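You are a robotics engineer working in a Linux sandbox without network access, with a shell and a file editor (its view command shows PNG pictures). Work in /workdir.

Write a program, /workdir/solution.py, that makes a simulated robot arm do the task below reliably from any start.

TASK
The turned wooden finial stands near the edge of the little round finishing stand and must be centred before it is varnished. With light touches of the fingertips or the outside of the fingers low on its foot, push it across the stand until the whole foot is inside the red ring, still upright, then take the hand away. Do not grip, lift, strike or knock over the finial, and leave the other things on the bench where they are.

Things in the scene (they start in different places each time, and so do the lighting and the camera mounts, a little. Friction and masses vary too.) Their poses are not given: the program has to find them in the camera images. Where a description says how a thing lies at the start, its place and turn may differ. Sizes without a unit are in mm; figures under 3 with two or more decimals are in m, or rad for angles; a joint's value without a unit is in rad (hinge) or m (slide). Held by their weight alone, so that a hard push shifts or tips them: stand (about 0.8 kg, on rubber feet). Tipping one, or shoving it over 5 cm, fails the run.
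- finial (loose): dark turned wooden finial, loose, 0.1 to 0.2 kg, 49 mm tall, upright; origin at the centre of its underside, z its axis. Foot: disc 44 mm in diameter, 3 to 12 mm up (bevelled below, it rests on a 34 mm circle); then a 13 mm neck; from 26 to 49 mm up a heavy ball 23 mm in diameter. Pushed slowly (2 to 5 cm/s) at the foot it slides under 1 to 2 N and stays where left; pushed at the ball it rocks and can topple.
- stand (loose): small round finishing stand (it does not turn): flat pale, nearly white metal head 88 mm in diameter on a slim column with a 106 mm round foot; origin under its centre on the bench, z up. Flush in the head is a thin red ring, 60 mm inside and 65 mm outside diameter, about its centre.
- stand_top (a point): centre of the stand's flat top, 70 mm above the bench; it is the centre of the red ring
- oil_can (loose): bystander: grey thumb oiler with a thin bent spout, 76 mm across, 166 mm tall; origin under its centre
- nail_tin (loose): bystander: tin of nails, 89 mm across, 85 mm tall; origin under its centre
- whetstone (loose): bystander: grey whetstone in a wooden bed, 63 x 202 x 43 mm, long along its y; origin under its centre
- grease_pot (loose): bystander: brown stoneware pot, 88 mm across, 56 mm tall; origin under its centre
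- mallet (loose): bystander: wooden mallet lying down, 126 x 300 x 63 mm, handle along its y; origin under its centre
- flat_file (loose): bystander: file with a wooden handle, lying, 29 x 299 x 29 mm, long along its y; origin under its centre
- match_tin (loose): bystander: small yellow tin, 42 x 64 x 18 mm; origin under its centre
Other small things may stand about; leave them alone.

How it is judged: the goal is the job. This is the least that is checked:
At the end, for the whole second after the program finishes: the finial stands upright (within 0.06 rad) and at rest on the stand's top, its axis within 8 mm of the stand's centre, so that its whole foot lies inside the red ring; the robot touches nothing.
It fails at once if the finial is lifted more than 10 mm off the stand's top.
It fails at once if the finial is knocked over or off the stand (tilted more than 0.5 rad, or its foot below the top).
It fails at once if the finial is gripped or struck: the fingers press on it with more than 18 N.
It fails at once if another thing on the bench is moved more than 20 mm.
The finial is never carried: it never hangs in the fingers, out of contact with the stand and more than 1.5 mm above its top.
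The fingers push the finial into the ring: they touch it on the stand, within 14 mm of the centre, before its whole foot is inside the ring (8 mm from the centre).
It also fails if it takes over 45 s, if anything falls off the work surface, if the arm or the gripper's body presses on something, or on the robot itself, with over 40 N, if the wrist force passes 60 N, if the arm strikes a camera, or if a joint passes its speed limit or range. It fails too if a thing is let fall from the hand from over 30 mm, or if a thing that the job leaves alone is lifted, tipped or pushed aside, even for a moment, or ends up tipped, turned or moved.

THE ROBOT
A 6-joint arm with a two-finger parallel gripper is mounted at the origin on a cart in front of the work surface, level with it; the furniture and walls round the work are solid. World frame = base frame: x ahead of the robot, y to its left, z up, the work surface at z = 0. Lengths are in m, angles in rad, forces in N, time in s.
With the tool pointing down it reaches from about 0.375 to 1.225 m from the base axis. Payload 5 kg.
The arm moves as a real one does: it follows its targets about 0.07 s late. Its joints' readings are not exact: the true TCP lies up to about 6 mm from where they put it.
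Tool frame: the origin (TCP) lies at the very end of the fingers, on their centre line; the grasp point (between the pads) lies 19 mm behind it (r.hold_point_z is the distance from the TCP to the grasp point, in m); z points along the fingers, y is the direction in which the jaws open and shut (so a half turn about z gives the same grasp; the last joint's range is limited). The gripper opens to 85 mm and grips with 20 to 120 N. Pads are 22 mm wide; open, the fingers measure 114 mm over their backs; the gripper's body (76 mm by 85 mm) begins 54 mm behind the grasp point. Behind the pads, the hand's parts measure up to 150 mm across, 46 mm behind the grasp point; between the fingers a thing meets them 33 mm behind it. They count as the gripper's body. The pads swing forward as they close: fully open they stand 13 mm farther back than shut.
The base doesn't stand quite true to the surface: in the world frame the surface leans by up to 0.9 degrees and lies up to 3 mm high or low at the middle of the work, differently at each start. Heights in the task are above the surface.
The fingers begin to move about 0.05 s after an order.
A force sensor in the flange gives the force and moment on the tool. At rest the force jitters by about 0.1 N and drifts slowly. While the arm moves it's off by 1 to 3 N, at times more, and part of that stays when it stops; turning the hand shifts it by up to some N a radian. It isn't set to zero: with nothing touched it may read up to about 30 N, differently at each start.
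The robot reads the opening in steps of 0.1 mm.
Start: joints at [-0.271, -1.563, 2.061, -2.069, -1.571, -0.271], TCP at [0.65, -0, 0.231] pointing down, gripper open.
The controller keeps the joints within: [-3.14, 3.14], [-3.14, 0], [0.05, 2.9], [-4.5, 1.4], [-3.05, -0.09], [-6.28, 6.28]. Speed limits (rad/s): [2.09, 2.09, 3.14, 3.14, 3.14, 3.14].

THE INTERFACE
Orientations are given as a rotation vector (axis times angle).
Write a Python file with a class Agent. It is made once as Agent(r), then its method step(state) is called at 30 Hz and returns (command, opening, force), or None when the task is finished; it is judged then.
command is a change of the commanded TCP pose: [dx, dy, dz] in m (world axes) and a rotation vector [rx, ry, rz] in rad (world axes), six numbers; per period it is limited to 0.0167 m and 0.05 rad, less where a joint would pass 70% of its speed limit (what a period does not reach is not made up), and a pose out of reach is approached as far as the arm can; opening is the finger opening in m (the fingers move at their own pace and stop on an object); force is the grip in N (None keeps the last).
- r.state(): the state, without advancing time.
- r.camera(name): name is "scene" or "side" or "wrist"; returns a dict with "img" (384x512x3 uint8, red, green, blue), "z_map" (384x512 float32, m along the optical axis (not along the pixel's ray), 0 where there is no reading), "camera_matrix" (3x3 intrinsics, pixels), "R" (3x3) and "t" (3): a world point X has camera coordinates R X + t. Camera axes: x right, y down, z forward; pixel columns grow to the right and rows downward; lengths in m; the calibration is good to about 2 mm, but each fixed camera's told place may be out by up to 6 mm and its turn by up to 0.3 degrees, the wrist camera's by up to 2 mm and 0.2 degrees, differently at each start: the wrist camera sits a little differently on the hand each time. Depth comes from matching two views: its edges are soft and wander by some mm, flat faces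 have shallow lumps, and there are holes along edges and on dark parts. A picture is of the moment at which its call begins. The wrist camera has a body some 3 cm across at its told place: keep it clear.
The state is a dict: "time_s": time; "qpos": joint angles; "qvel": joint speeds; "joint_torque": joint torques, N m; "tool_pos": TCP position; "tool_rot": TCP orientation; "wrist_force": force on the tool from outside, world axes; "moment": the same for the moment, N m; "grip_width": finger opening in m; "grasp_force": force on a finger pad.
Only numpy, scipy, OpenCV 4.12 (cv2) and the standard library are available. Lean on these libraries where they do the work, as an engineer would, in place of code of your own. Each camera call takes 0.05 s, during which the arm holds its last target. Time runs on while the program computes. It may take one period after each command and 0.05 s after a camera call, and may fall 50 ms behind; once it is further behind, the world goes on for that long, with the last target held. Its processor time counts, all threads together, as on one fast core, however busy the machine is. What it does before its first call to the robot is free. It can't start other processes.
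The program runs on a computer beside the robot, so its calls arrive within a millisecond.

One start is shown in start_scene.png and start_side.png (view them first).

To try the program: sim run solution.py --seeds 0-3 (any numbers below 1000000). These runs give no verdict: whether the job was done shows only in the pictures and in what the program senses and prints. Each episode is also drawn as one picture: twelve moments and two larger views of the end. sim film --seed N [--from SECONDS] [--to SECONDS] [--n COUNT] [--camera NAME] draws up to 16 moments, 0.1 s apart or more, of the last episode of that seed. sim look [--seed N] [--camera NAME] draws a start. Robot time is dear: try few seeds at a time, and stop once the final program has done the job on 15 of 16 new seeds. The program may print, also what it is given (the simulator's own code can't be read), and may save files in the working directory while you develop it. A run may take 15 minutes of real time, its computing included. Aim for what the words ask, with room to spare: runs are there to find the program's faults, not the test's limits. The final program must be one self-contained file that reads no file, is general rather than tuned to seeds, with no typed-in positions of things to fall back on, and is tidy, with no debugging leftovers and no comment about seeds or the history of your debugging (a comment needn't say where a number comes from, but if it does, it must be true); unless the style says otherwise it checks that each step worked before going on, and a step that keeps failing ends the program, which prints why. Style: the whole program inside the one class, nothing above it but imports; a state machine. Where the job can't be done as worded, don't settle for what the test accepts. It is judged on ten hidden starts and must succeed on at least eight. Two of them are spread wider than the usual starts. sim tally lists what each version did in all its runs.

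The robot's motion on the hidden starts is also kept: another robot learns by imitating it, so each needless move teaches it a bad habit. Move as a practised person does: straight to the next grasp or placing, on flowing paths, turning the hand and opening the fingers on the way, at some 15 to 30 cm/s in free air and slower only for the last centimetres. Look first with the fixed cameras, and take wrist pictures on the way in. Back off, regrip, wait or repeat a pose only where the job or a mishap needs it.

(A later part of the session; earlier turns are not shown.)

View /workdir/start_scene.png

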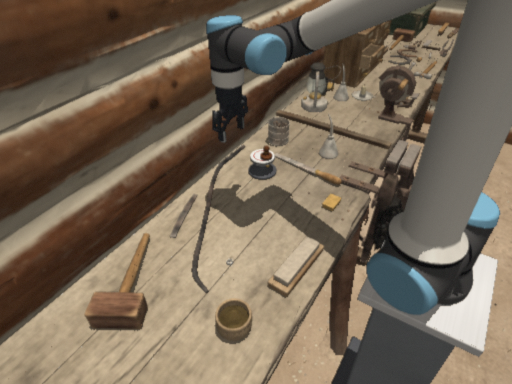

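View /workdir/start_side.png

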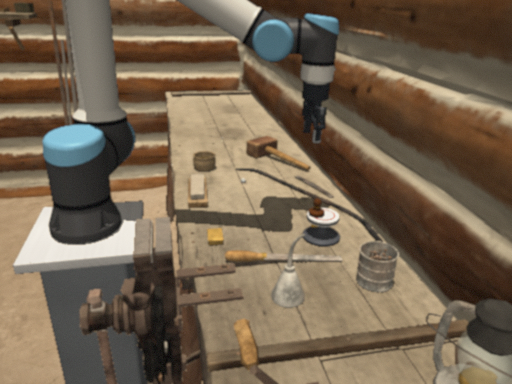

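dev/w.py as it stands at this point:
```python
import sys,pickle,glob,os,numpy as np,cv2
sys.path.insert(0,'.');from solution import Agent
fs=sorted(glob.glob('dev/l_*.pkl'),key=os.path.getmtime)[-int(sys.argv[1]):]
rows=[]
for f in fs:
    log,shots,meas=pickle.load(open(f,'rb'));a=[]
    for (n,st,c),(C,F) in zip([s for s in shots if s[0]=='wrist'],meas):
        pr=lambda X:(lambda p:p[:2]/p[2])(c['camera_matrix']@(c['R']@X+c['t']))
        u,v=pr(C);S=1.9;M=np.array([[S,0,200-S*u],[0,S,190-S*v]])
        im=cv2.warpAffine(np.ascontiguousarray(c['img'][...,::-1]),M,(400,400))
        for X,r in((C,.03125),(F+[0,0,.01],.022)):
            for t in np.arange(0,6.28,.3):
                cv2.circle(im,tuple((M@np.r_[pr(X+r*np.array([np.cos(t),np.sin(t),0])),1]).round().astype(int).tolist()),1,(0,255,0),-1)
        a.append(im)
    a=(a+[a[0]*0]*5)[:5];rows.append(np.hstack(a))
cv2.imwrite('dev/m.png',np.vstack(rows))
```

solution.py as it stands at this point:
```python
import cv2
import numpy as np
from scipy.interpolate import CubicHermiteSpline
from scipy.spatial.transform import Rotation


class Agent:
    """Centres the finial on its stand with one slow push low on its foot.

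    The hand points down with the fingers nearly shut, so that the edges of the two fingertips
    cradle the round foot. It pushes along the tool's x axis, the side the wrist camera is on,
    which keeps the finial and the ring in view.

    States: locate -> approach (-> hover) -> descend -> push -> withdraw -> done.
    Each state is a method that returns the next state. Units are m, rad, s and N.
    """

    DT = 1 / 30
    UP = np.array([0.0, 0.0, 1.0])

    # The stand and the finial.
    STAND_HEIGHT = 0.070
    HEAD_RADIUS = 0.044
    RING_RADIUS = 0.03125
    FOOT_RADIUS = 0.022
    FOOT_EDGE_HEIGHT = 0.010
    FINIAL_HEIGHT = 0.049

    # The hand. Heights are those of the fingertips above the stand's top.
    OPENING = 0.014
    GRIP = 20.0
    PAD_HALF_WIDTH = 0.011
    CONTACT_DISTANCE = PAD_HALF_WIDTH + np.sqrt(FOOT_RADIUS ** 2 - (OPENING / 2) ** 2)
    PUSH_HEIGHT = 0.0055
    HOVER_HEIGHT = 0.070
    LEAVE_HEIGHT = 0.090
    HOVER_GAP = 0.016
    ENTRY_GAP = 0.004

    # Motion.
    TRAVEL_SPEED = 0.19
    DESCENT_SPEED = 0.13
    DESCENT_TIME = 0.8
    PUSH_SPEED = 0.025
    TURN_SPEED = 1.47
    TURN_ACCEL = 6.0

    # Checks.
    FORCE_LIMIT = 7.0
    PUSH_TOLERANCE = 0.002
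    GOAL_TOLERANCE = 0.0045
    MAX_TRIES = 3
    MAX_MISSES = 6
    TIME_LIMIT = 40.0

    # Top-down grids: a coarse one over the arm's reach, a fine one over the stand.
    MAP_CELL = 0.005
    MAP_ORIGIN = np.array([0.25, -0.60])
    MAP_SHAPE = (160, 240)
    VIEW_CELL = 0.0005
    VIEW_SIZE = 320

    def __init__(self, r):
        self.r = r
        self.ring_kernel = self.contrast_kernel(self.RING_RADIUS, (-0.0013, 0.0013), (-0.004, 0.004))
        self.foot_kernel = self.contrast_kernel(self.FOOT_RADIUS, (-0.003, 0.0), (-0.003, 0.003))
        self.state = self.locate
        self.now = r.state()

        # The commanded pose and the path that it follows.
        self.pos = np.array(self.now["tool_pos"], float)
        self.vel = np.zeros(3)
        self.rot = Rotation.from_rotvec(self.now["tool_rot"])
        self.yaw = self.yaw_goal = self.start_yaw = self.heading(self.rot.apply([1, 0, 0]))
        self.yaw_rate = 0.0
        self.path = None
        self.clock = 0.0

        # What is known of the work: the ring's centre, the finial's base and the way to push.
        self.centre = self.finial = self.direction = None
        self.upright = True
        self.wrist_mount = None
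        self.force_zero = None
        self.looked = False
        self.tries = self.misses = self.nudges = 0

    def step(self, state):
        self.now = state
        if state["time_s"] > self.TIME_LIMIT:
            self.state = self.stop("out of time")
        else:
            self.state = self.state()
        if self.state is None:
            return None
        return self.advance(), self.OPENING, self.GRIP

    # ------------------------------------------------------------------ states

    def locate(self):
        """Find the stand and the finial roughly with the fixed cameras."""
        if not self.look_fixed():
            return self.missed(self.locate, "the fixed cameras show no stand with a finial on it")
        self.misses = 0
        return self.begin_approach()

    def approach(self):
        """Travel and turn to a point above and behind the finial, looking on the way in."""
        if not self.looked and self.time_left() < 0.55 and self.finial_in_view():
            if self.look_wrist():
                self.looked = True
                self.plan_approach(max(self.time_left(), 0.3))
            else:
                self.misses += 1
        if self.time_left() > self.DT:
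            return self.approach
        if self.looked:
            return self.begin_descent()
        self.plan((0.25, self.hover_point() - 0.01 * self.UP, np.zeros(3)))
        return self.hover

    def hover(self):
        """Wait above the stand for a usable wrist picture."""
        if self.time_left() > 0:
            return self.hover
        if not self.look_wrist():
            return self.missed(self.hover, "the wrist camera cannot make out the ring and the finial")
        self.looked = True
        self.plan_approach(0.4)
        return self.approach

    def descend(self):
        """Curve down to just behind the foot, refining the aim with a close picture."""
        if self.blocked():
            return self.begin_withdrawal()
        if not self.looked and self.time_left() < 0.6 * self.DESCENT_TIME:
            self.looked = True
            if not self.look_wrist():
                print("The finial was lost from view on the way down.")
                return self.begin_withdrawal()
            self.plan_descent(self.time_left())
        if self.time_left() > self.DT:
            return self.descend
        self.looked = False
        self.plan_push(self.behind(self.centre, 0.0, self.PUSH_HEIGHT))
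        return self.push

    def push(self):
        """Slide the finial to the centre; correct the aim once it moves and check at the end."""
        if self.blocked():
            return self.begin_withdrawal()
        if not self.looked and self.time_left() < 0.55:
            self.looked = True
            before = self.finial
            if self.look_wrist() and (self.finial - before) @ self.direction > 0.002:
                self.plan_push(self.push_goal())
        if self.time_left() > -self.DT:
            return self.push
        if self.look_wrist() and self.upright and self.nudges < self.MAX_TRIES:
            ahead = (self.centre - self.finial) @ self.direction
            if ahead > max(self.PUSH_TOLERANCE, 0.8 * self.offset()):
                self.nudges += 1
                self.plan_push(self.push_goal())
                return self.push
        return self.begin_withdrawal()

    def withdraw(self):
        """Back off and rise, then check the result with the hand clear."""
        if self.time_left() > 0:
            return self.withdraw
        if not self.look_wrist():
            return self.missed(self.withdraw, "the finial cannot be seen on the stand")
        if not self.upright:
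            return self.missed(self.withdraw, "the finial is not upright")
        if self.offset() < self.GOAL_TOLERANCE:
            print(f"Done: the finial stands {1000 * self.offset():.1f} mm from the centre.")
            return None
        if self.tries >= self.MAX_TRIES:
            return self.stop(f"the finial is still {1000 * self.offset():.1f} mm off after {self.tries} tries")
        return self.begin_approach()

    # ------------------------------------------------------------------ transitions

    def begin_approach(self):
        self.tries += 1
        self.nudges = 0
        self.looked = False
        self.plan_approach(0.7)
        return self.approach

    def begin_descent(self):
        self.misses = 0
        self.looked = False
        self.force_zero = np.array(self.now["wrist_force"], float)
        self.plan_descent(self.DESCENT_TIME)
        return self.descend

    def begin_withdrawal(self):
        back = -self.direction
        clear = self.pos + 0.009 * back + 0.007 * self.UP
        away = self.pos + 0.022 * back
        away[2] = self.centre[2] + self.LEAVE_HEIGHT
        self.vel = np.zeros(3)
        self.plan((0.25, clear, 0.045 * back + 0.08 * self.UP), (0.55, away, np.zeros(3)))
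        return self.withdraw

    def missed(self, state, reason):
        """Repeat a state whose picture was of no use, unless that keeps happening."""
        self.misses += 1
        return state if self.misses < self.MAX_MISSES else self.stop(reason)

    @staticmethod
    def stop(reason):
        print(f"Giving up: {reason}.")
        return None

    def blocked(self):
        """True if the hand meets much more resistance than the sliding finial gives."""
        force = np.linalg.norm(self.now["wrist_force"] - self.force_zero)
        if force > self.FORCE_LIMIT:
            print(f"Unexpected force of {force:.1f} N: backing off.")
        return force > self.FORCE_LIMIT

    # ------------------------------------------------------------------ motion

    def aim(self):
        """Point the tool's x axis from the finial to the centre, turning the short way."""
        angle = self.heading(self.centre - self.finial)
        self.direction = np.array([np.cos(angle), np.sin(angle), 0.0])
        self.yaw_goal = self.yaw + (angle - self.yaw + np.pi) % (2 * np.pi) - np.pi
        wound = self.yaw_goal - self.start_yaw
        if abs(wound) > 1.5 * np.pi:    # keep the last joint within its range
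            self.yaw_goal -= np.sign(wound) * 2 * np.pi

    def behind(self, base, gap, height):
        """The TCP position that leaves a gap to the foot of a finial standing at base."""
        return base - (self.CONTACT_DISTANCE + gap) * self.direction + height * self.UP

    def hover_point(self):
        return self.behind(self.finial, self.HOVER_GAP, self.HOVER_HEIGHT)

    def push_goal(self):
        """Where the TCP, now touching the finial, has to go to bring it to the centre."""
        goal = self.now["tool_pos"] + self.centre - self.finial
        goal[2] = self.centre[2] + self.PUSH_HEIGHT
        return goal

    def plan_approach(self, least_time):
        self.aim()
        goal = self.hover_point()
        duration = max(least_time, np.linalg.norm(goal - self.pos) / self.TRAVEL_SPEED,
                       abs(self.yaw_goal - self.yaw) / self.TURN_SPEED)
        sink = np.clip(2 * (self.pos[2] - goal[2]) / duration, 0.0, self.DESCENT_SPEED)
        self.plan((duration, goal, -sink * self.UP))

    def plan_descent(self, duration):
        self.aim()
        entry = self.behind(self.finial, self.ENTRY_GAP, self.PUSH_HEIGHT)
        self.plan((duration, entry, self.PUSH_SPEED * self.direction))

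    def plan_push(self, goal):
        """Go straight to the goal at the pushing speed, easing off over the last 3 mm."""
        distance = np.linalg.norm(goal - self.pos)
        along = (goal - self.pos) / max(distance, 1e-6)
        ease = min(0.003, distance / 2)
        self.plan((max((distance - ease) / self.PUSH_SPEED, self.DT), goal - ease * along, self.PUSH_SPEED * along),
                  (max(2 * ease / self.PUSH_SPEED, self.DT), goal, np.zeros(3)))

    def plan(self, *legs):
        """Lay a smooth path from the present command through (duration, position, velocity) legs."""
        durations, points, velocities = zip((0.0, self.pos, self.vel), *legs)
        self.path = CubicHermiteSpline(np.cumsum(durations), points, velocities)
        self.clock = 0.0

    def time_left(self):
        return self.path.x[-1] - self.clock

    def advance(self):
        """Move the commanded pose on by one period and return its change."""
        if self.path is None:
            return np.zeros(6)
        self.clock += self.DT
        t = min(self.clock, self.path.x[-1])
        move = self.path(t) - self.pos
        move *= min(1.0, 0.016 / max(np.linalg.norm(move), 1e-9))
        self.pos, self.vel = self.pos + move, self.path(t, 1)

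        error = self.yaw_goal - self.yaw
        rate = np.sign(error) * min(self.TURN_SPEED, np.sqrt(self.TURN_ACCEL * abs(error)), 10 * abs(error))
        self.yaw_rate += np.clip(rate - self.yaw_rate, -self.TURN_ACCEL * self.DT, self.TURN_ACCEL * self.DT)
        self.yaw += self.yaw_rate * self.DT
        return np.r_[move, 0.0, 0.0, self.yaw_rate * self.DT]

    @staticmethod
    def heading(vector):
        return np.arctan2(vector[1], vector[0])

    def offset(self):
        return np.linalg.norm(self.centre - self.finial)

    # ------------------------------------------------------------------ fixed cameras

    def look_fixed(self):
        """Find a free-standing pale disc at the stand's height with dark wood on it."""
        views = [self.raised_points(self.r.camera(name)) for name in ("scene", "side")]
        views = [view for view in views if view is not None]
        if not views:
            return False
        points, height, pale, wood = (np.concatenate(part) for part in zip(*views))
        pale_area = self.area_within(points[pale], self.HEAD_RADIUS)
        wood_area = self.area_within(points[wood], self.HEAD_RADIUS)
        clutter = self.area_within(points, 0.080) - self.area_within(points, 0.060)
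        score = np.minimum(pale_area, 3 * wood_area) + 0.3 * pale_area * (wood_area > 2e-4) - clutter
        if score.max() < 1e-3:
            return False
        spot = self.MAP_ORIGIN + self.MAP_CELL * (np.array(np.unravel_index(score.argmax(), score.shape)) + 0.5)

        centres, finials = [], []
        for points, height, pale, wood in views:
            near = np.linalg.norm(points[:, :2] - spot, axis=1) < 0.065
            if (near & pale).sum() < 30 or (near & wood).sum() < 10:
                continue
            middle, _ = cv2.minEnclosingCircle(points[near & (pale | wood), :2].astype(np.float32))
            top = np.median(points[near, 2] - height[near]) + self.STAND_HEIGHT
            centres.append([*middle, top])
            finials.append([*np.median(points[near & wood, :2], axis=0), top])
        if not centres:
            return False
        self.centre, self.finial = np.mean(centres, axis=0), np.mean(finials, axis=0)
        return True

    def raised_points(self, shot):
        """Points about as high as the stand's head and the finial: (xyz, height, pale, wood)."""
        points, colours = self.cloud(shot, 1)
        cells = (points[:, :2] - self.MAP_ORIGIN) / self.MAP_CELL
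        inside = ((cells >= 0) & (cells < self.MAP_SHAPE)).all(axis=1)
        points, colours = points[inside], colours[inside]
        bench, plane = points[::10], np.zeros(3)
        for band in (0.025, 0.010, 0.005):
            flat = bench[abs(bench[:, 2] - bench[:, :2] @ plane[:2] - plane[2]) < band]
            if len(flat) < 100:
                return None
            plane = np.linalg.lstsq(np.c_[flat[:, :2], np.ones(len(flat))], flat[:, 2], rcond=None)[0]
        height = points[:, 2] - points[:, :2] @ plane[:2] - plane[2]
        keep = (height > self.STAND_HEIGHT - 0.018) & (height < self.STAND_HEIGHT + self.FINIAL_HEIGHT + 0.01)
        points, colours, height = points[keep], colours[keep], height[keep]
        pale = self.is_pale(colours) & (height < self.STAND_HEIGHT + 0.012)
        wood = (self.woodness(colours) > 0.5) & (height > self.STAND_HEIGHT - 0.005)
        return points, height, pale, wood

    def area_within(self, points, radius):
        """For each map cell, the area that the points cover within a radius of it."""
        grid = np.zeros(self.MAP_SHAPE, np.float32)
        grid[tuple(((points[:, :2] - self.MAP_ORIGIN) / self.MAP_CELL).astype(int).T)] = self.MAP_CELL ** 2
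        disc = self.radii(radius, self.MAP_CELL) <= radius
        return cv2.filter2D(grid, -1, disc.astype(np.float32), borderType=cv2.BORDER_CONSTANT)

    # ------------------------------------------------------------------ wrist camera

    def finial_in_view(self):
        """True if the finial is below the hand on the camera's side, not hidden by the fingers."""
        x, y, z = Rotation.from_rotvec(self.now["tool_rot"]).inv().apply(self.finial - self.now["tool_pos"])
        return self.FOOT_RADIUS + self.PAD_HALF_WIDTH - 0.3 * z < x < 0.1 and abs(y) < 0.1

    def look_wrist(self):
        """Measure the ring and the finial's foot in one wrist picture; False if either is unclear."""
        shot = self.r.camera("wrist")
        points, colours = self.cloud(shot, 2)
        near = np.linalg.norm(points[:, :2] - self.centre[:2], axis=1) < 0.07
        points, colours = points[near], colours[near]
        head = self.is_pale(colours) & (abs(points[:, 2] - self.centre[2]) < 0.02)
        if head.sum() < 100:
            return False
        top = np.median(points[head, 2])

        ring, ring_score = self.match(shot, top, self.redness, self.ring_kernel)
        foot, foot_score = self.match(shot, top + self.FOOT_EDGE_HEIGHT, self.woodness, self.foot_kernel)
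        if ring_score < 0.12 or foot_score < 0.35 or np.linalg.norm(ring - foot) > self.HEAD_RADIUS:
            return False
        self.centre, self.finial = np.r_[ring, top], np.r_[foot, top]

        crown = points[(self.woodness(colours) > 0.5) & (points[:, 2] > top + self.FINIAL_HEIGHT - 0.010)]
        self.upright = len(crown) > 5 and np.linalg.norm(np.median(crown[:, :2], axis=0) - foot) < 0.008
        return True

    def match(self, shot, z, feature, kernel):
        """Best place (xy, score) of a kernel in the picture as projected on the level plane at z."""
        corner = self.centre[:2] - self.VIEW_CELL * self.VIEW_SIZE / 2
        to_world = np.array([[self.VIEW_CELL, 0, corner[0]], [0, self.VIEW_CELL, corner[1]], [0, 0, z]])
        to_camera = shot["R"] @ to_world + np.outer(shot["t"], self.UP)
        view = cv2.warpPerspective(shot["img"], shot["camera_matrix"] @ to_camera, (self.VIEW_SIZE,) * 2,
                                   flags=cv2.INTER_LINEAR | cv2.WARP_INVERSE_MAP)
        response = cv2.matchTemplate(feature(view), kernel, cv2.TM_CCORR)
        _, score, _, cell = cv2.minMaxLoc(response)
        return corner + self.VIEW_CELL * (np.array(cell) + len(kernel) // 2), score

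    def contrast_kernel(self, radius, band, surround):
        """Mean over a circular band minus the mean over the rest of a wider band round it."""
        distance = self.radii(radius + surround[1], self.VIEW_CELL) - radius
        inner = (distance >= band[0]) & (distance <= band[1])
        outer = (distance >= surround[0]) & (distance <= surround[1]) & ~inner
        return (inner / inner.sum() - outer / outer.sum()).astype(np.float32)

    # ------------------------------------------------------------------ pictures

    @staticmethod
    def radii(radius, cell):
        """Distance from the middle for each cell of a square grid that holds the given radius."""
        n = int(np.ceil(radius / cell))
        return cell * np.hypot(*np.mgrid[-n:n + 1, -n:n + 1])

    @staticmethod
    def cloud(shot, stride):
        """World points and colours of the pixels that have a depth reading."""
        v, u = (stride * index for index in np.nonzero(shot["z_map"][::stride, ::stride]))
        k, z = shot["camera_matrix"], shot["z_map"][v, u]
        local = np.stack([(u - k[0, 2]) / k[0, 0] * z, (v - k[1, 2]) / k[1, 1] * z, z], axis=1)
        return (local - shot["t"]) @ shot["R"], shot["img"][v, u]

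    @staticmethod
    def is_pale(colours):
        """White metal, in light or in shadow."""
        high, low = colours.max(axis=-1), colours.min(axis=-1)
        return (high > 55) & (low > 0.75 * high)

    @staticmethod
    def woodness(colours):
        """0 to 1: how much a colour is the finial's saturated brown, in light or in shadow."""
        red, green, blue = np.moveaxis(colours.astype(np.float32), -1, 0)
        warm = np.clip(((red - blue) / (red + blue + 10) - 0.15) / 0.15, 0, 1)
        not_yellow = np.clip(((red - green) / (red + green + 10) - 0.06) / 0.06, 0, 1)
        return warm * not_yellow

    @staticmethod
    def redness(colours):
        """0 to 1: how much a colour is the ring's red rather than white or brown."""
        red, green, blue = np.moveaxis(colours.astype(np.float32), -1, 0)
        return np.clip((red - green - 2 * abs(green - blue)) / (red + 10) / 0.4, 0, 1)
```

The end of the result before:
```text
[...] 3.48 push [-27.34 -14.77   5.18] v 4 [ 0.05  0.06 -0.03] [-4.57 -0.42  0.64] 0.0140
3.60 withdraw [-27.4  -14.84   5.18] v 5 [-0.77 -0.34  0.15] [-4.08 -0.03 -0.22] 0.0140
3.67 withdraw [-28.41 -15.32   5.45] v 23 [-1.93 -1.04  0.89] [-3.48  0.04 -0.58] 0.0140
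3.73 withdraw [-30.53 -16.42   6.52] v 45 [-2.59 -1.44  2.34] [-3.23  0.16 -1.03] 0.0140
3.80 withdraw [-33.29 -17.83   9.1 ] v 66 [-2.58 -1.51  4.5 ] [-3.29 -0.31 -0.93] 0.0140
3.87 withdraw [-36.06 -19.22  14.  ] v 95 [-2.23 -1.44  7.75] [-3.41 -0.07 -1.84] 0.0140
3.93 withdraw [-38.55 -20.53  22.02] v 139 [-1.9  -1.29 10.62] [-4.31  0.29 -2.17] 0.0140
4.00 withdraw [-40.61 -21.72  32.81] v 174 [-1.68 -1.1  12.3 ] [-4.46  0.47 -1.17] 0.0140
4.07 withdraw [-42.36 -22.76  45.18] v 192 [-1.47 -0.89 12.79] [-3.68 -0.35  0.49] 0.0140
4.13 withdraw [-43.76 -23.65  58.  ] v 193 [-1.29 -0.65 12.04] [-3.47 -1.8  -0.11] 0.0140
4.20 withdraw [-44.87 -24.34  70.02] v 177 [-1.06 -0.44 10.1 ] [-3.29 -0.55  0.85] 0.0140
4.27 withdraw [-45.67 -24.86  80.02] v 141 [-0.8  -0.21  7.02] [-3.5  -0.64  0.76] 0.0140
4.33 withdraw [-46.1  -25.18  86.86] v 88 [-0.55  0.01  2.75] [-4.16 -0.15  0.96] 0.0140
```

```bash
cd /workdir; python3 - <<'E'
s=open('solution.py').read()
s=s.replace("(red + blue + 10) - 0.15) / 0.15","(red + blue + 10) - 0.10) / 0.10").replace("(red + green + 10) - 0.06) / 0.06","(red + green + 10) - 0.05) / 0.06")
s=s.replace("wood = (self.woodness(colours) > 0.5) & (height","wood = (self.woodness(colours) > 0.9) & (height")
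s=s.replace("foot_score < 0.35","foot_score < 0.3")
open('solution.py','w').write(s)
E
cat solution.py dev/tail.py > dev/run.py; sim run dev/run.py --seeds 2-5; python3 dev/w.py 4
```

View /workdir/dev/m.png

```text
seed 2: ran (6.62 s)
  peaks (forces smoothed over 0.04 s; joint_speed as a share of its limit): {'wrist_N': 1.52, 'joint_speed': 0.49}
  printed:
    fixed [537.9 -39.6  66.1] [15.4 -0.3  0. ]
    1.70 approach True [0.62, 0.73] [539.4 -43.6  71.1] [16.5  2. ] tool [ 20.2 -51.3 110.5] True
    2.78 descend True [0.66, 0.82] [539.4 -42.6  71.2] [16.5  2. ] tool [46.1  0.7 44.1] True
    3.70 push True [0.67, 0.71] [539.4 -42.6  71.3] [13.   2.5] tool [30.9  0.9  5.4] True
    4.38 push True [0.78, 0.77] [539.4 -42.6  71.2] [0. 0.] tool [31.   0.9  5.6] True
    5.27 withdraw True [0.86, 0.84] [539.4 -42.1  71.3] [-0.5 -0.5] tool [53.8  1.2 89.1] True
    Done: the finial stands 0.7 mm from the centre.
    t 5.2667 Fmax 1.6796952251145925 turn 3.2622163221698957
seed 3: ran (6.15 s)
  peaks (forces smoothed over 0.04 s; joint_speed as a share of its limit): {'wrist_N': 1.48, 'joint_speed': 0.48}
  printed:
    fixed [542.9   9.6  64.2] [8.  5.3 0. ]
    1.30 approach True [0.6, 0.79] [535.4   6.6  72.3] [14.5  7. ] tool [ 12.9  58.2 117.6] True
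    2.42 descend True [0.65, 0.81] [534.4   7.1  71.9] [14.5  7. ] tool [46.9  1.1 40.4] True
    3.33 push True [0.66, 0.7] [534.4   7.1  71.9] [10.   4.5] tool [32.6 -0.3  5.5] True
    3.92 push True [0.79, 0.77] [534.4   7.1  71.9] [0. 0.] tool [32.7 -0.3  5.5] True
    4.80 withdraw True [0.84, 0.78] [534.4   7.1  72.3] [0. 0.] tool [54.9  0.  88.7] True
    Done: the finial stands 0.0 mm from the centre.
    t 4.8 Fmax 2.2688300793072003 turn -2.69183304051995
seed 4: ran (5.42 s)
  peaks (forces smoothed over 0.04 s; joint_speed as a share of its limit): {'wrist_N': 3.71, 'joint_speed': 0.54}
  printed:
    fixed [ 672.3 -126.7   75.1] [-24.1 -15.4   0. ]
    0.73 approach True [0.63, 0.77] [ 672.3 -124.7   74.3] [-17. -11.] tool [  7.   47.3 124.7] True
    1.48 descend True [0.64, 0.82] [ 671.8 -124.7   74.2] [-17.  -11.5] tool [46.2 -1.1 39.5] True
    2.57 push True [0.68, 0.72] [ 671.8 -124.7   74.2] [-10.   -6.5] tool [32.  -0.2  5.5] True
    3.18 push True [0.79, 0.77] [ 671.8 -124.7   74.2] [0. 0.] tool [32.1 -0.2  5.5] True
    4.07 withdraw True [0.88, 0.77] [ 671.3 -124.7   74.2] [0.5 0.5] tool [53.9 -1.1 89.2] True
    Done: the finial stands 0.7 mm from the centre.
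    t 4.0667 Fmax 1.8441175292581031 turn 0.5947592574833493
seed 5: ran (5.45 s)
  peaks (forces smoothed over 0.04 s; joint_speed as a share of its limit): {'wrist_N': 2.15, 'joint_speed': 0.52}
  printed:
    fixed [656.6  -9.   72.5] [ -6.2 -19.7   0. ]
    0.43 approach True [0.59, 0.75] [652.1 -12.5  70.8] [  2.  -16.5] tool [  4.1  13.1 147.6] True
    1.72 descend True [0.63, 0.8] [650.1 -10.   71.1] [  1.5 -16.5] tool [49.3 -2.8 40.5] True
    2.63 push True [0.64, 0.69] [650.6 -10.   71.1] [  1.5 -10.5] tool [33.5  1.   5.5] True
    3.22 push True [0.77, 0.76] [650.6 -10.   71. ] [0. 0.] tool [33.6  1.   5.6] True
    4.10 withdraw True [0.83, 0.79] [650.1 -10.   70.8] [0. 0.] tool [55.6  0.1 89.4] True
    Done: the finial stands 0.0 mm from the centre.
    t 4.1 Fmax 1.3151522200779877 turn 1.6614562139956985
seed 2 drawn, picture: /workdir/pics/film_9_2.png
seed 3 drawn, picture: /workdir/pics/film_9_3.png
seed 4 drawn, picture: /workdir/pics/film_9_4.png
seed 5 drawn, picture: /workdir/pics/film_9_5.png
4 run
```

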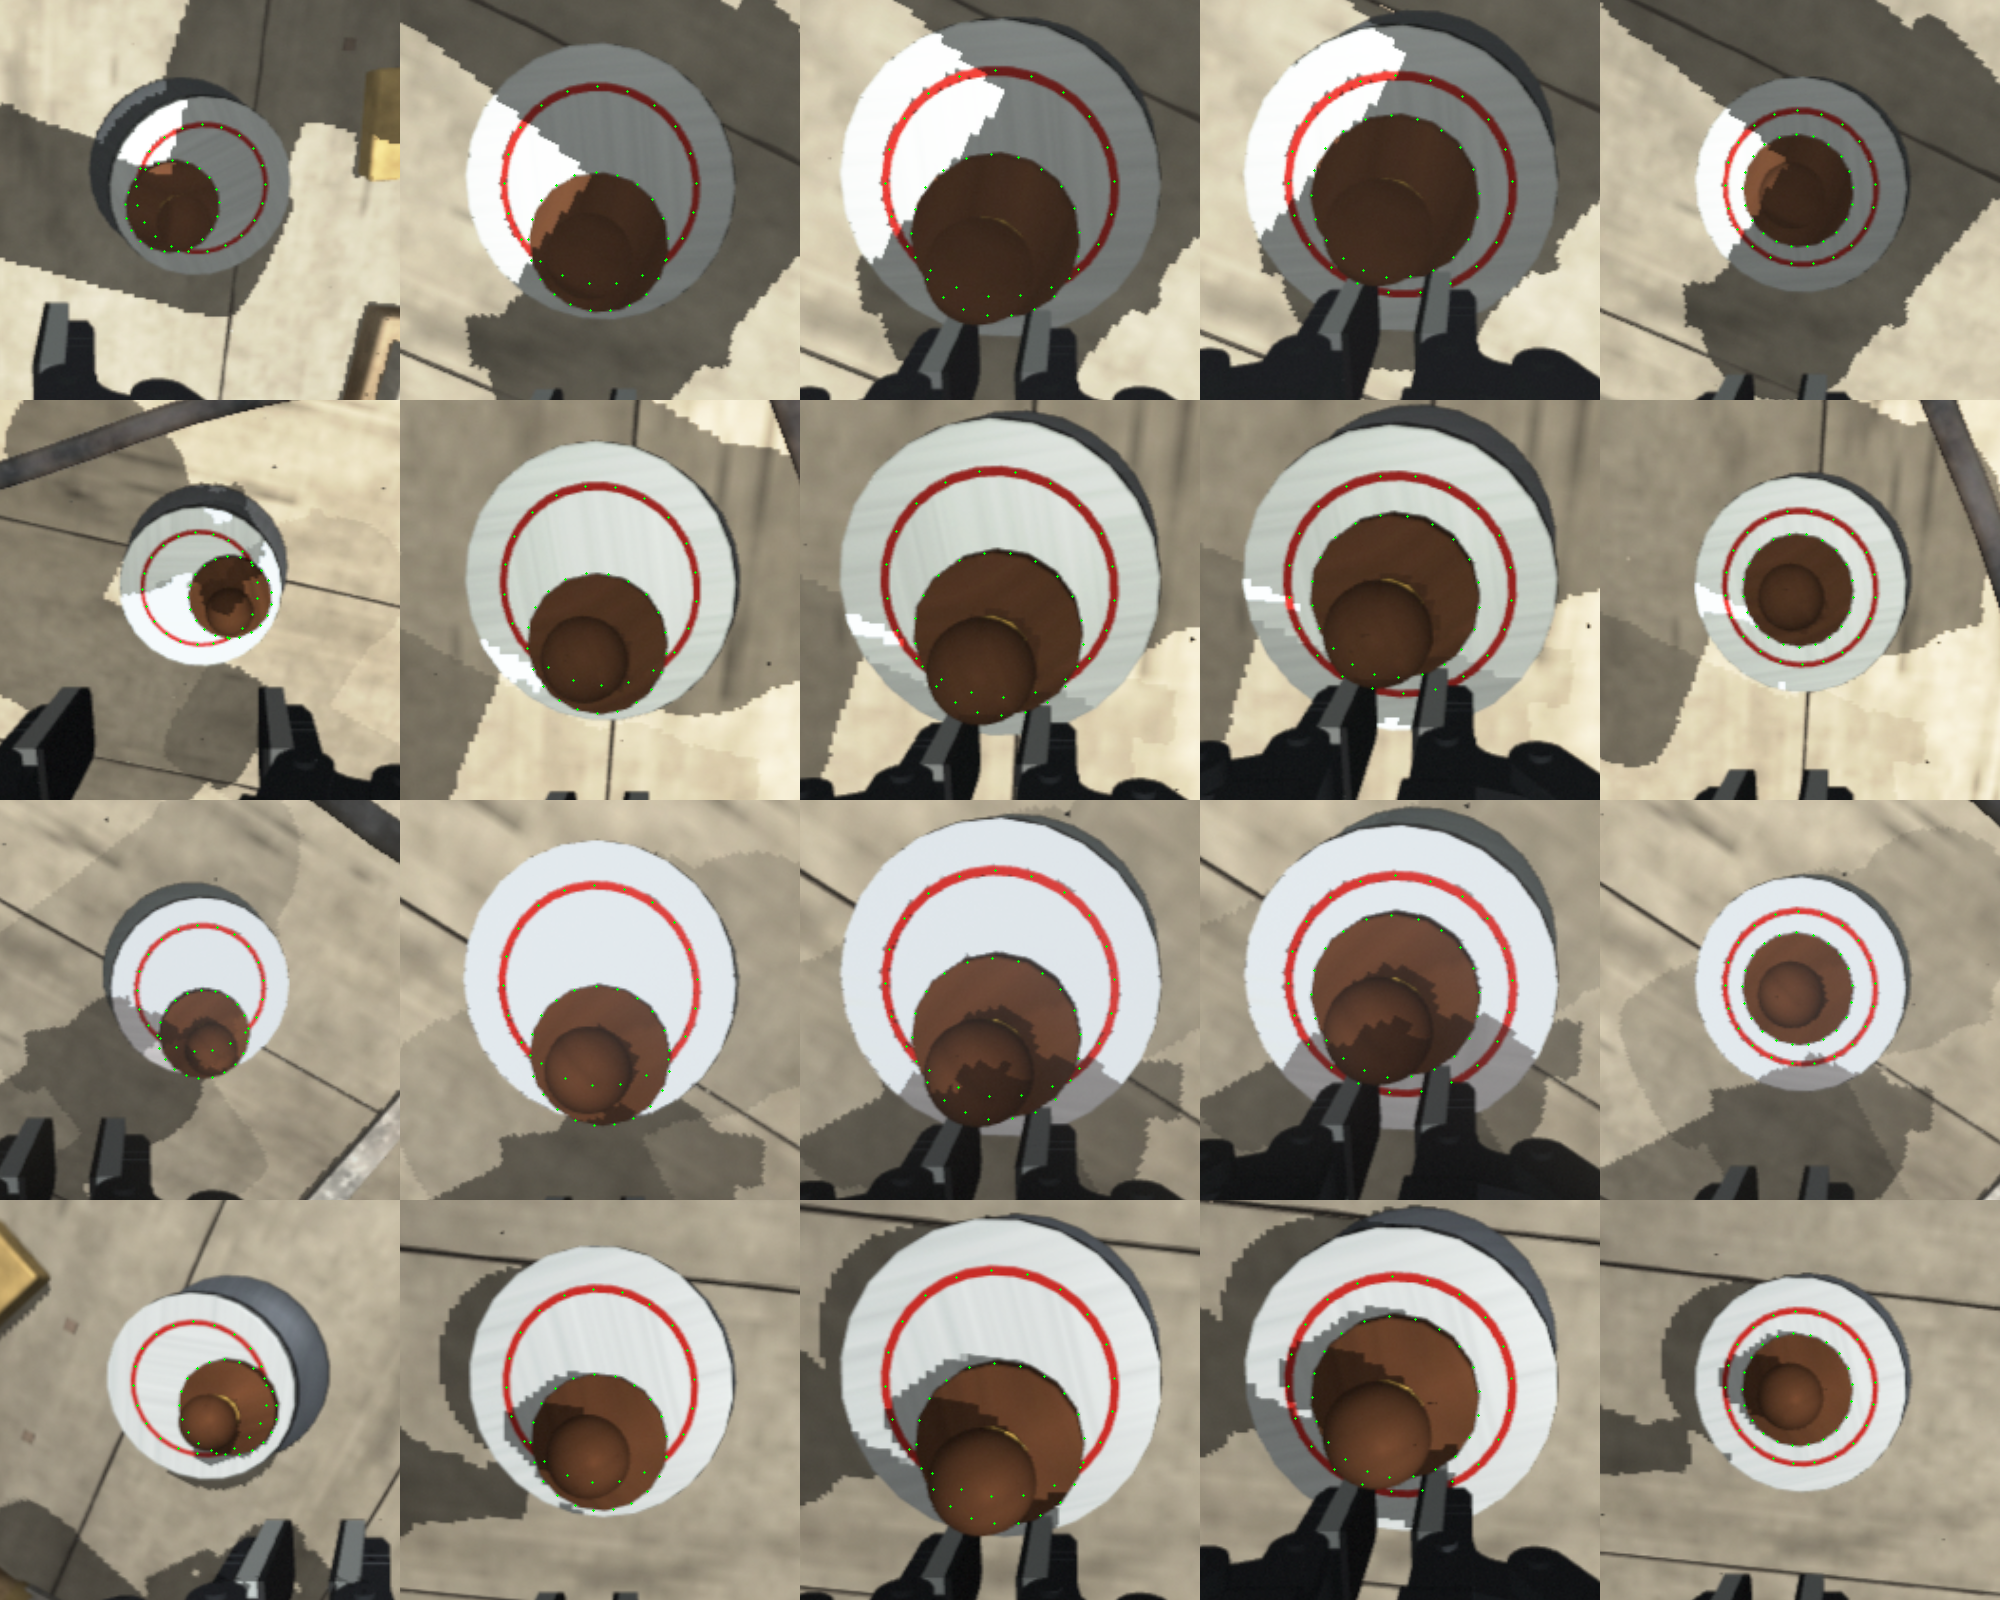

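```bash
cd /workdir; cat > dev/f.py <<'E'
import sys,pickle,glob,os,numpy as np,cv2
sys.path.insert(0,'.');from solution import Agent
np.set_printoptions(precision=1,suppress=True,linewidth=200)
for f in sorted(glob.glob('dev/l_*.pkl'),key=os.path.getmtime):
    log,shots,meas=pickle.load(open(f,'rb'));d={s[0]:s[2] for s in shots[:2]}
    class R:
        state=lambda s:log[0][1]
        camera=lambda s,n:d[n]
    a=Agent(R());a.look_fixed();T=meas[1][1]-meas[1][0]
    ang=lambda o:'%.0f'%np.degrees((a.heading(o)-a.heading(T)+np.pi)%(2*np.pi)-np.pi)
    print('true',T[:2]*1e3,'now',ang(a.finial-a.centre),end=' | ');os_=[]
    for n,c in d.items():
        z=a.centre[2]
        r,rs=a.match(c,z,a.redness,a.ring_kernel);ft,fs=a.match(c,z+.008,a.woodness,a.foot_kernel)
        print(n,(r-meas[1][0][:2])*1e3,(ft-r-T[:2])*1e3,'%.2f %.2f'%(rs,fs),ang(ft-r),end=' | ');os_.append(ft-r)
    print(ang(np.mean(os_,0)))
E
python3 dev/f.py
```

```text
true [-15.    6.5] now 13 | scene [ 0.  -0.5] [-2. -0.] 0.02 0.41 3 | side [6. 1.] [-2.   1.5] 0.01 0.34 -2 | 0
true [-18.5 -10. ] now -13 | scene [-7.5 -4.5] [-0.5  1.5] 0.06 0.38 -4 | side [-3.5 -0.5] [ 3. -6.] 0.03 0.29 18 | 7
true [14.5  7. ] now 8 | scene [ 5.5 -6.5] [-0.5  2. ] 0.09 0.46 7 | side [3.5 1.5] [ -2.5 -11. ] 0.02 0.37 -44 | -15
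true [  1.5 -16.5] now -23 | scene [ 2.5 -2. ] [-1.   0.5] 0.05 0.49 -3 | side [-3.   7.5] [ -0.5 -13. ] 0.01 0.44 -3 | -3
true [-17.  -11.5] now -2 | scene [-3. -1.] [-1.5 -0.5] 0.05 0.47 -1 | side [ -8.5 -12.5] [ 1.  -2.5] 0.02 0.40 7 | 3
true [16.5  2. ] now -8 | scene [-5.5  7.5] [-0.5  3. ] 0.09 0.48 10 | side [ 1.5 16.5] [3. 6.] 0.02 0.33 15 | 13
```

```bash
cd /workdir; python3 - <<'E'
s=open('solution.py').read()
def rep(a,b):
    global s
    assert s.count(a)==1,a
    s=s.replace(a,b)
rep('''        views = [self.raised_points(self.r.camera(name)) for name in ("scene", "side")]
        views = [view for view in views if view is not None]
''','''        scene, side = self.r.camera("scene"), self.r.camera("side")
        views = [view for view in map(self.raised_points, (scene, side)) if view is not None]
''')
rep('''np.mean(finials, axis=0)
        return True
''','''np.mean(finials, axis=0)

        # Outlines in the steeper view tell the finial's side of the stand better than depth does.
        ring, _ = self.match(scene, self.centre[2], self.redness, self.ring_kernel)
        foot, _ = self.match(scene, self.centre[2] + self.FOOT_EDGE_HEIGHT, self.woodness, self.foot_kernel)
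        outlined = self.centre + np.r_[foot - ring, 0.0]
        if np.linalg.norm(outlined - self.finial) < 0.016:
            self.finial = outlined
        return True
''')
rep('''        if not self.looked and self.time_left() < 0.55 and self.finial_in_view():
            if self.look_wrist():
                self.looked = True
                self.plan_approach(max(self.time_left(), 0.3))
            else:
                self.misses += 1
''','''        if not self.looked and self.time_left() < 0.55 and self.finial_in_view() and self.look_wrist():
            self.looked = True
            self.plan_approach(max(self.time_left(), 0.3))
''')
rep('''        self.wrist_mount = None
''','')
rep('''        self.rot = Rotation.from_rotvec(self.now["tool_rot"])
        self.yaw = self.yaw_goal = self.start_yaw = self.heading(self.rot.apply([1, 0, 0]))
''','''        tool_x = Rotation.from_rotvec(self.now["tool_rot"]).apply([1, 0, 0])
        self.yaw = self.yaw_goal = self.start_yaw = self.heading(tool_x)
''')
rep('''        self.plan((0.25, self.hover_point() - 0.01 * self.UP, np.zeros(3)))''','''        self.plan((0.15, self.hover_point() - 0.008 * self.UP, np.zeros(3)))''')
open('solution.py','w').write(s)
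E
cat > dev/g.py <<'E'
import sys,pickle,glob,os,numpy as np,cv2,time
sys.path.insert(0,'.');from solution import Agent
np.set_printoptions(precision=1,suppress=True,linewidth=200)
for f in sorted(glob.glob('dev/l_*.pkl'),key=os.path.getmtime):
    log,shots,meas=pickle.load(open(f,'rb'));d={s[0]:s[2] for s in shots[:2]}
    class R:
        state=lambda s:log[0][1]
        camera=lambda s,n:d[n]
    a=Agent(R());a.look_fixed();C=meas[1][0];T=meas[1][1]-C
    print(C*1e3,'ang %.0f'%np.degrees((a.heading(a.finial-a.centre)-a.heading(T)+np.pi)%(2*np.pi)-np.pi),end=' ')
    V=[a.raised_points(c) for c in d.values()]
    G=a.MAP_ORIGIN+a.MAP_CELL*np.moveaxis(np.mgrid[:160,:240],0,-1);far=np.linalg.norm(G-C[:2],axis=-1)>.06
    for vs in (V,V[:1],V[1:]):
        p,h,pale,wood=(np.concatenate(x) for x in zip(*vs))
        pa=a.area_within(p[pale],.044);wa=a.area_within(p[wood],.044);cl=a.area_within(p,.08)-a.area_within(p,.06)
        s=np.minimum(pa,3*wa)+.3*pa*(wa>2e-4)-cl;print('| %.1f vs %.1f'%(s[~far].max()*1e3,s[far].max()*1e3),end=' ')
    P,_=a.cloud(d['scene'],1);r=np.linalg.norm(P[:,:2]-C[:2],axis=1)
    print('near obstacle %.0f'%(np.sort(r[(P[:,2]>.06)&(P[:,2]<.19)&(r>.07)])[5]*1e3),'wall %.2f'%np.percentile(P[(P[:,0]>.78)&(abs(P[:,1])<.3)&(P[:,2]>.07),0],1))
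E
python3 dev/g.py
```

```text
[567.1  26.   74.2] ang -2 | 5.1 vs 1.5 | 3.5 vs 0.5 | 3.3 vs 1.7 near obstacle 256 wall 0.83
[515.5 -39.7  76.1] ang -12 | 5.9 vs 1.3 | 3.6 vs 1.5 | 3.1 vs 1.5 near obstacle 294 wall 0.81
[534.4   7.1  71.9] ang 16 | 5.0 vs 0.0 | 4.3 vs 0.0 | 3.2 vs 0.0 near obstacle 269 wall 0.82
[650.1 -10.   71.1] ang -9 | 5.7 vs 2.3 | 4.5 vs 0.0 | 2.9 vs 2.3 near obstacle 172 wall 0.82
[ 671.8 -124.7   74.2] ang -9 | 5.5 vs 0.7 | 3.9 vs 0.5 | 3.2 vs 1.1 near obstacle 88 wall 0.82
[539.4 -42.6  71.2] ang 18 | 5.4 vs 0.0 | 4.0 vs 0.0 | 3.9 vs 0.0 near obstacle 247 wall 0.82
```

```bash
cd /workdir; python3 - <<'E'
s=open('solution.py').read()
s=s.replace("self.match(scene, self.centre[2] + self.FOOT_EDGE_HEIGHT,","self.match(scene, self.centre[2] + self.FOOT_MID_HEIGHT,")
s=s.replace("    FOOT_EDGE_HEIGHT = 0.010\n","    FOOT_MID_HEIGHT = 0.0075\n    FOOT_EDGE_HEIGHT = 0.010\n")
open('solution.py','w').write(s)
E
python3 dev/g.py; python3 - <<'E'
import sys,pickle,glob,os,numpy as np,cv2
sys.path.insert(0,'.');from solution import Agent
np.set_printoptions(precision=3,suppress=True,linewidth=200)
for f in sorted(glob.glob('dev/l_*.pkl'),key=os.path.getmtime):
    log,shots,meas=pickle.load(open(f,'rb'));C=meas[1][0]
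    P=np.vstack([Agent.cloud(s[2],1)[0] for s in shots[:2]])
    W=P[(P[:,0]>.76)&(abs(P[:,1])<.25)]
    print([np.percentile(W[(W[:,2]>z)&(W[:,2]<z+.07),0],[5,50]) for z in (.07,.14,.21,.28,.35,.42)])
    r=np.linalg.norm(P[:,:2]-C[:2],axis=1);m=(P[:,2]>.06)&(P[:,2]<.19)&(r>.07)&(r<.12);print(m.sum(),P[m][:3])
E
```

```text
[567.1  26.   74.2] ang 3 | 5.1 vs 1.5 | 3.5 vs 0.5 | 3.3 vs 1.7 near obstacle 256 wall 0.83
[515.5 -39.7  76.1] ang -2 | 5.9 vs 1.3 | 3.6 vs 1.5 | 3.1 vs 1.5 near obstacle 294 wall 0.81
[534.4   7.1  71.9] ang 5 | 5.0 vs 0.0 | 4.3 vs 0.0 | 3.2 vs 0.0 near obstacle 269 wall 0.82
[650.1 -10.   71.1] ang -2 | 5.7 vs 2.3 | 4.5 vs 0.0 | 2.9 vs 2.3 near obstacle 172 wall 0.82
[ 671.8 -124.7   74.2] ang 1 | 5.5 vs 0.7 | 3.9 vs 0.5 | 3.2 vs 1.1 near obstacle 88 wall 0.82
[539.4 -42.6  71.2] ang 8 | 5.4 vs 0.0 | 4.0 vs 0.0 | 3.9 vs 0.0 near obstacle 247 wall 0.82
[array([0.826, 0.833]), array([0.84 , 0.862]), array([0.849, 0.86 ]), array([0.833, 0.841]), array([0.837, 0.853]), array([0.863, 0.871])]
1 [[0.556 0.097 0.06 ]]
[array([0.814, 0.825]), array([0.826, 0.849]), array([0.838, 0.852]), array([0.819, 0.829]), array([0.821, 0.835]), array([0.851, 0.861])]
3 [[0.519 0.065 0.066]
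 [0.522 0.065 0.065]
 [0.527 0.073 0.062]]
[array([0.826, 0.833]), array([0.836, 0.855]), array([0.844, 0.857]), array([0.823, 0.832]), array([0.825, 0.837]), array([0.853, 0.861])]
1 [[0.562 0.075 0.066]]
[array([0.821, 0.827]), array([0.831, 0.85 ]), array([0.844, 0.857]), array([0.824, 0.833]), array([0.826, 0.838]), array([0.855, 0.863])]
3 [[ 0.695 -0.064  0.072]
 [ 0.685  0.056  0.07 ]
 [ 0.689  0.059  0.061]]
[array([0.818, 0.825]), array([0.829, 0.848]), array([0.842, 0.854]), array([0.825, 0.832]), array([0.827, 0.839]), array([0.857, 0.864])]
15 [[ 0.751 -0.116  0.159]
 [ 0.779 -0.16   0.127]
 [ 0.74  -0.1    0.166]]
[array([0.819, 0.828]), array([0.834, 0.852]), array([0.84 , 0.855]), array([0.823, 0.83 ]), array([0.827, 0.838]), array([0.852, 0.861])]
0 []
```

```bash
cd /workdir; for s in $(seq 100 139); do echo $s $(sim look --seed $s --camera wrist | cut -d' ' -f2); done > dev/looks.txt; python3 - <<'E'
import sys,pickle,glob,numpy as np,cv2
sys.path.insert(0,'.');from solution import Agent
d=pickle.load(open(glob.glob('dev/p_*')[0],'rb'))
class R: state=lambda s:d['st']
a=Agent(R());a.VIEW_SIZE=1100;out=[]
for l in open('dev/looks.txt'):
    s,f=l.split();c=dict(d['wrist']);c['img']=cv2.imread(f)[...,::-1].copy()
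    a.centre=np.array([.6,-.05,.07]);r,rs=a.match(c,.072,a.redness,a.ring_kernel);ft,fs=a.match(c,.082,a.woodness,a.foot_kernel)
    out.append((round(r[0]*1e3),round(r[1]*1e3),s,round(rs,2),round(fs,2),np.round((ft-r)*1e3)))
for o in sorted(out,key=lambda o:o[0]):print(*o)
E
```

```text
386 -223 129 0.0 0.12 [443. 371.]
433 22 122 0.01 0.14 [361. 166.]
442 -1 136 0.09 0.24 [42. -5.]
444 -29 102 0.17 0.17 [19.  5.]
456 116 118 0.2 0.42 [ 23. -12.]
458 -55 114 0.13 0.33 [ 7. 18.]
460 -33 105 0.26 0.34 [ 11. -16.]
466 -4 111 0.28 0.55 [19. 13.]
468 -20 113 0.22 0.48 [10. 19.]
469 -179 130 0.06 0.23 [ 55. -81.]
473 81 109 0.33 0.53 [  8. -20.]
477 -63 139 0.34 0.16 [  33. -176.]
485 162 126 0.13 0.45 [ -3. -21.]
485 -206 128 0.0 0.11 [344. 349.]
486 -50 124 0.49 0.29 [ -2. -16.]
487 36 134 0.41 0.36 [-9. 16.]
496 -46 101 0.28 0.62 [12. 16.]
499 -45 123 0.49 0.42 [  2. -18.]
500 -52 107 0.02 0.13 [294. 241.]
501 70 135 0.43 0.56 [22. -1.]
510 -145 127 0.33 0.13 [18.  4.]
511 26 133 0.59 0.57 [21.  4.]
516 67 103 0.45 0.65 [16. 10.]
520 -35 132 0.53 0.58 [ 2. 21.]
522 -14 119 0.58 0.59 [-17. -10.]
538 -128 117 0.13 0.4 [ 11. -14.]
539 114 138 0.4 0.56 [ 18. -12.]
540 87 110 0.47 0.61 [18.  7.]
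544 42 112 0.56 0.65 [ 19. -13.]
547 -48 115 0.39 0.64 [ 1. 17.]
556 -137 104 0.4 0.59 [-15.  -9.]
556 -9 108 0.36 0.64 [ 7. 18.]
558 20 131 0.5 0.62 [ -2. -18.]
567 -61 125 0.59 0.43 [ -0. -17.]
588 -34 100 0.49 0.45 [ 1. 19.]
593 -73 106 0.39 0.37 [ 18. -10.]
594 23 137 0.55 0.7 [13. 12.]
620 -99 120 0.61 0.7 [ 1. 20.]
630 -116 121 0.58 0.71 [21.  8.]
657 96 116 0.01 0.21 [-147. -343.]
```

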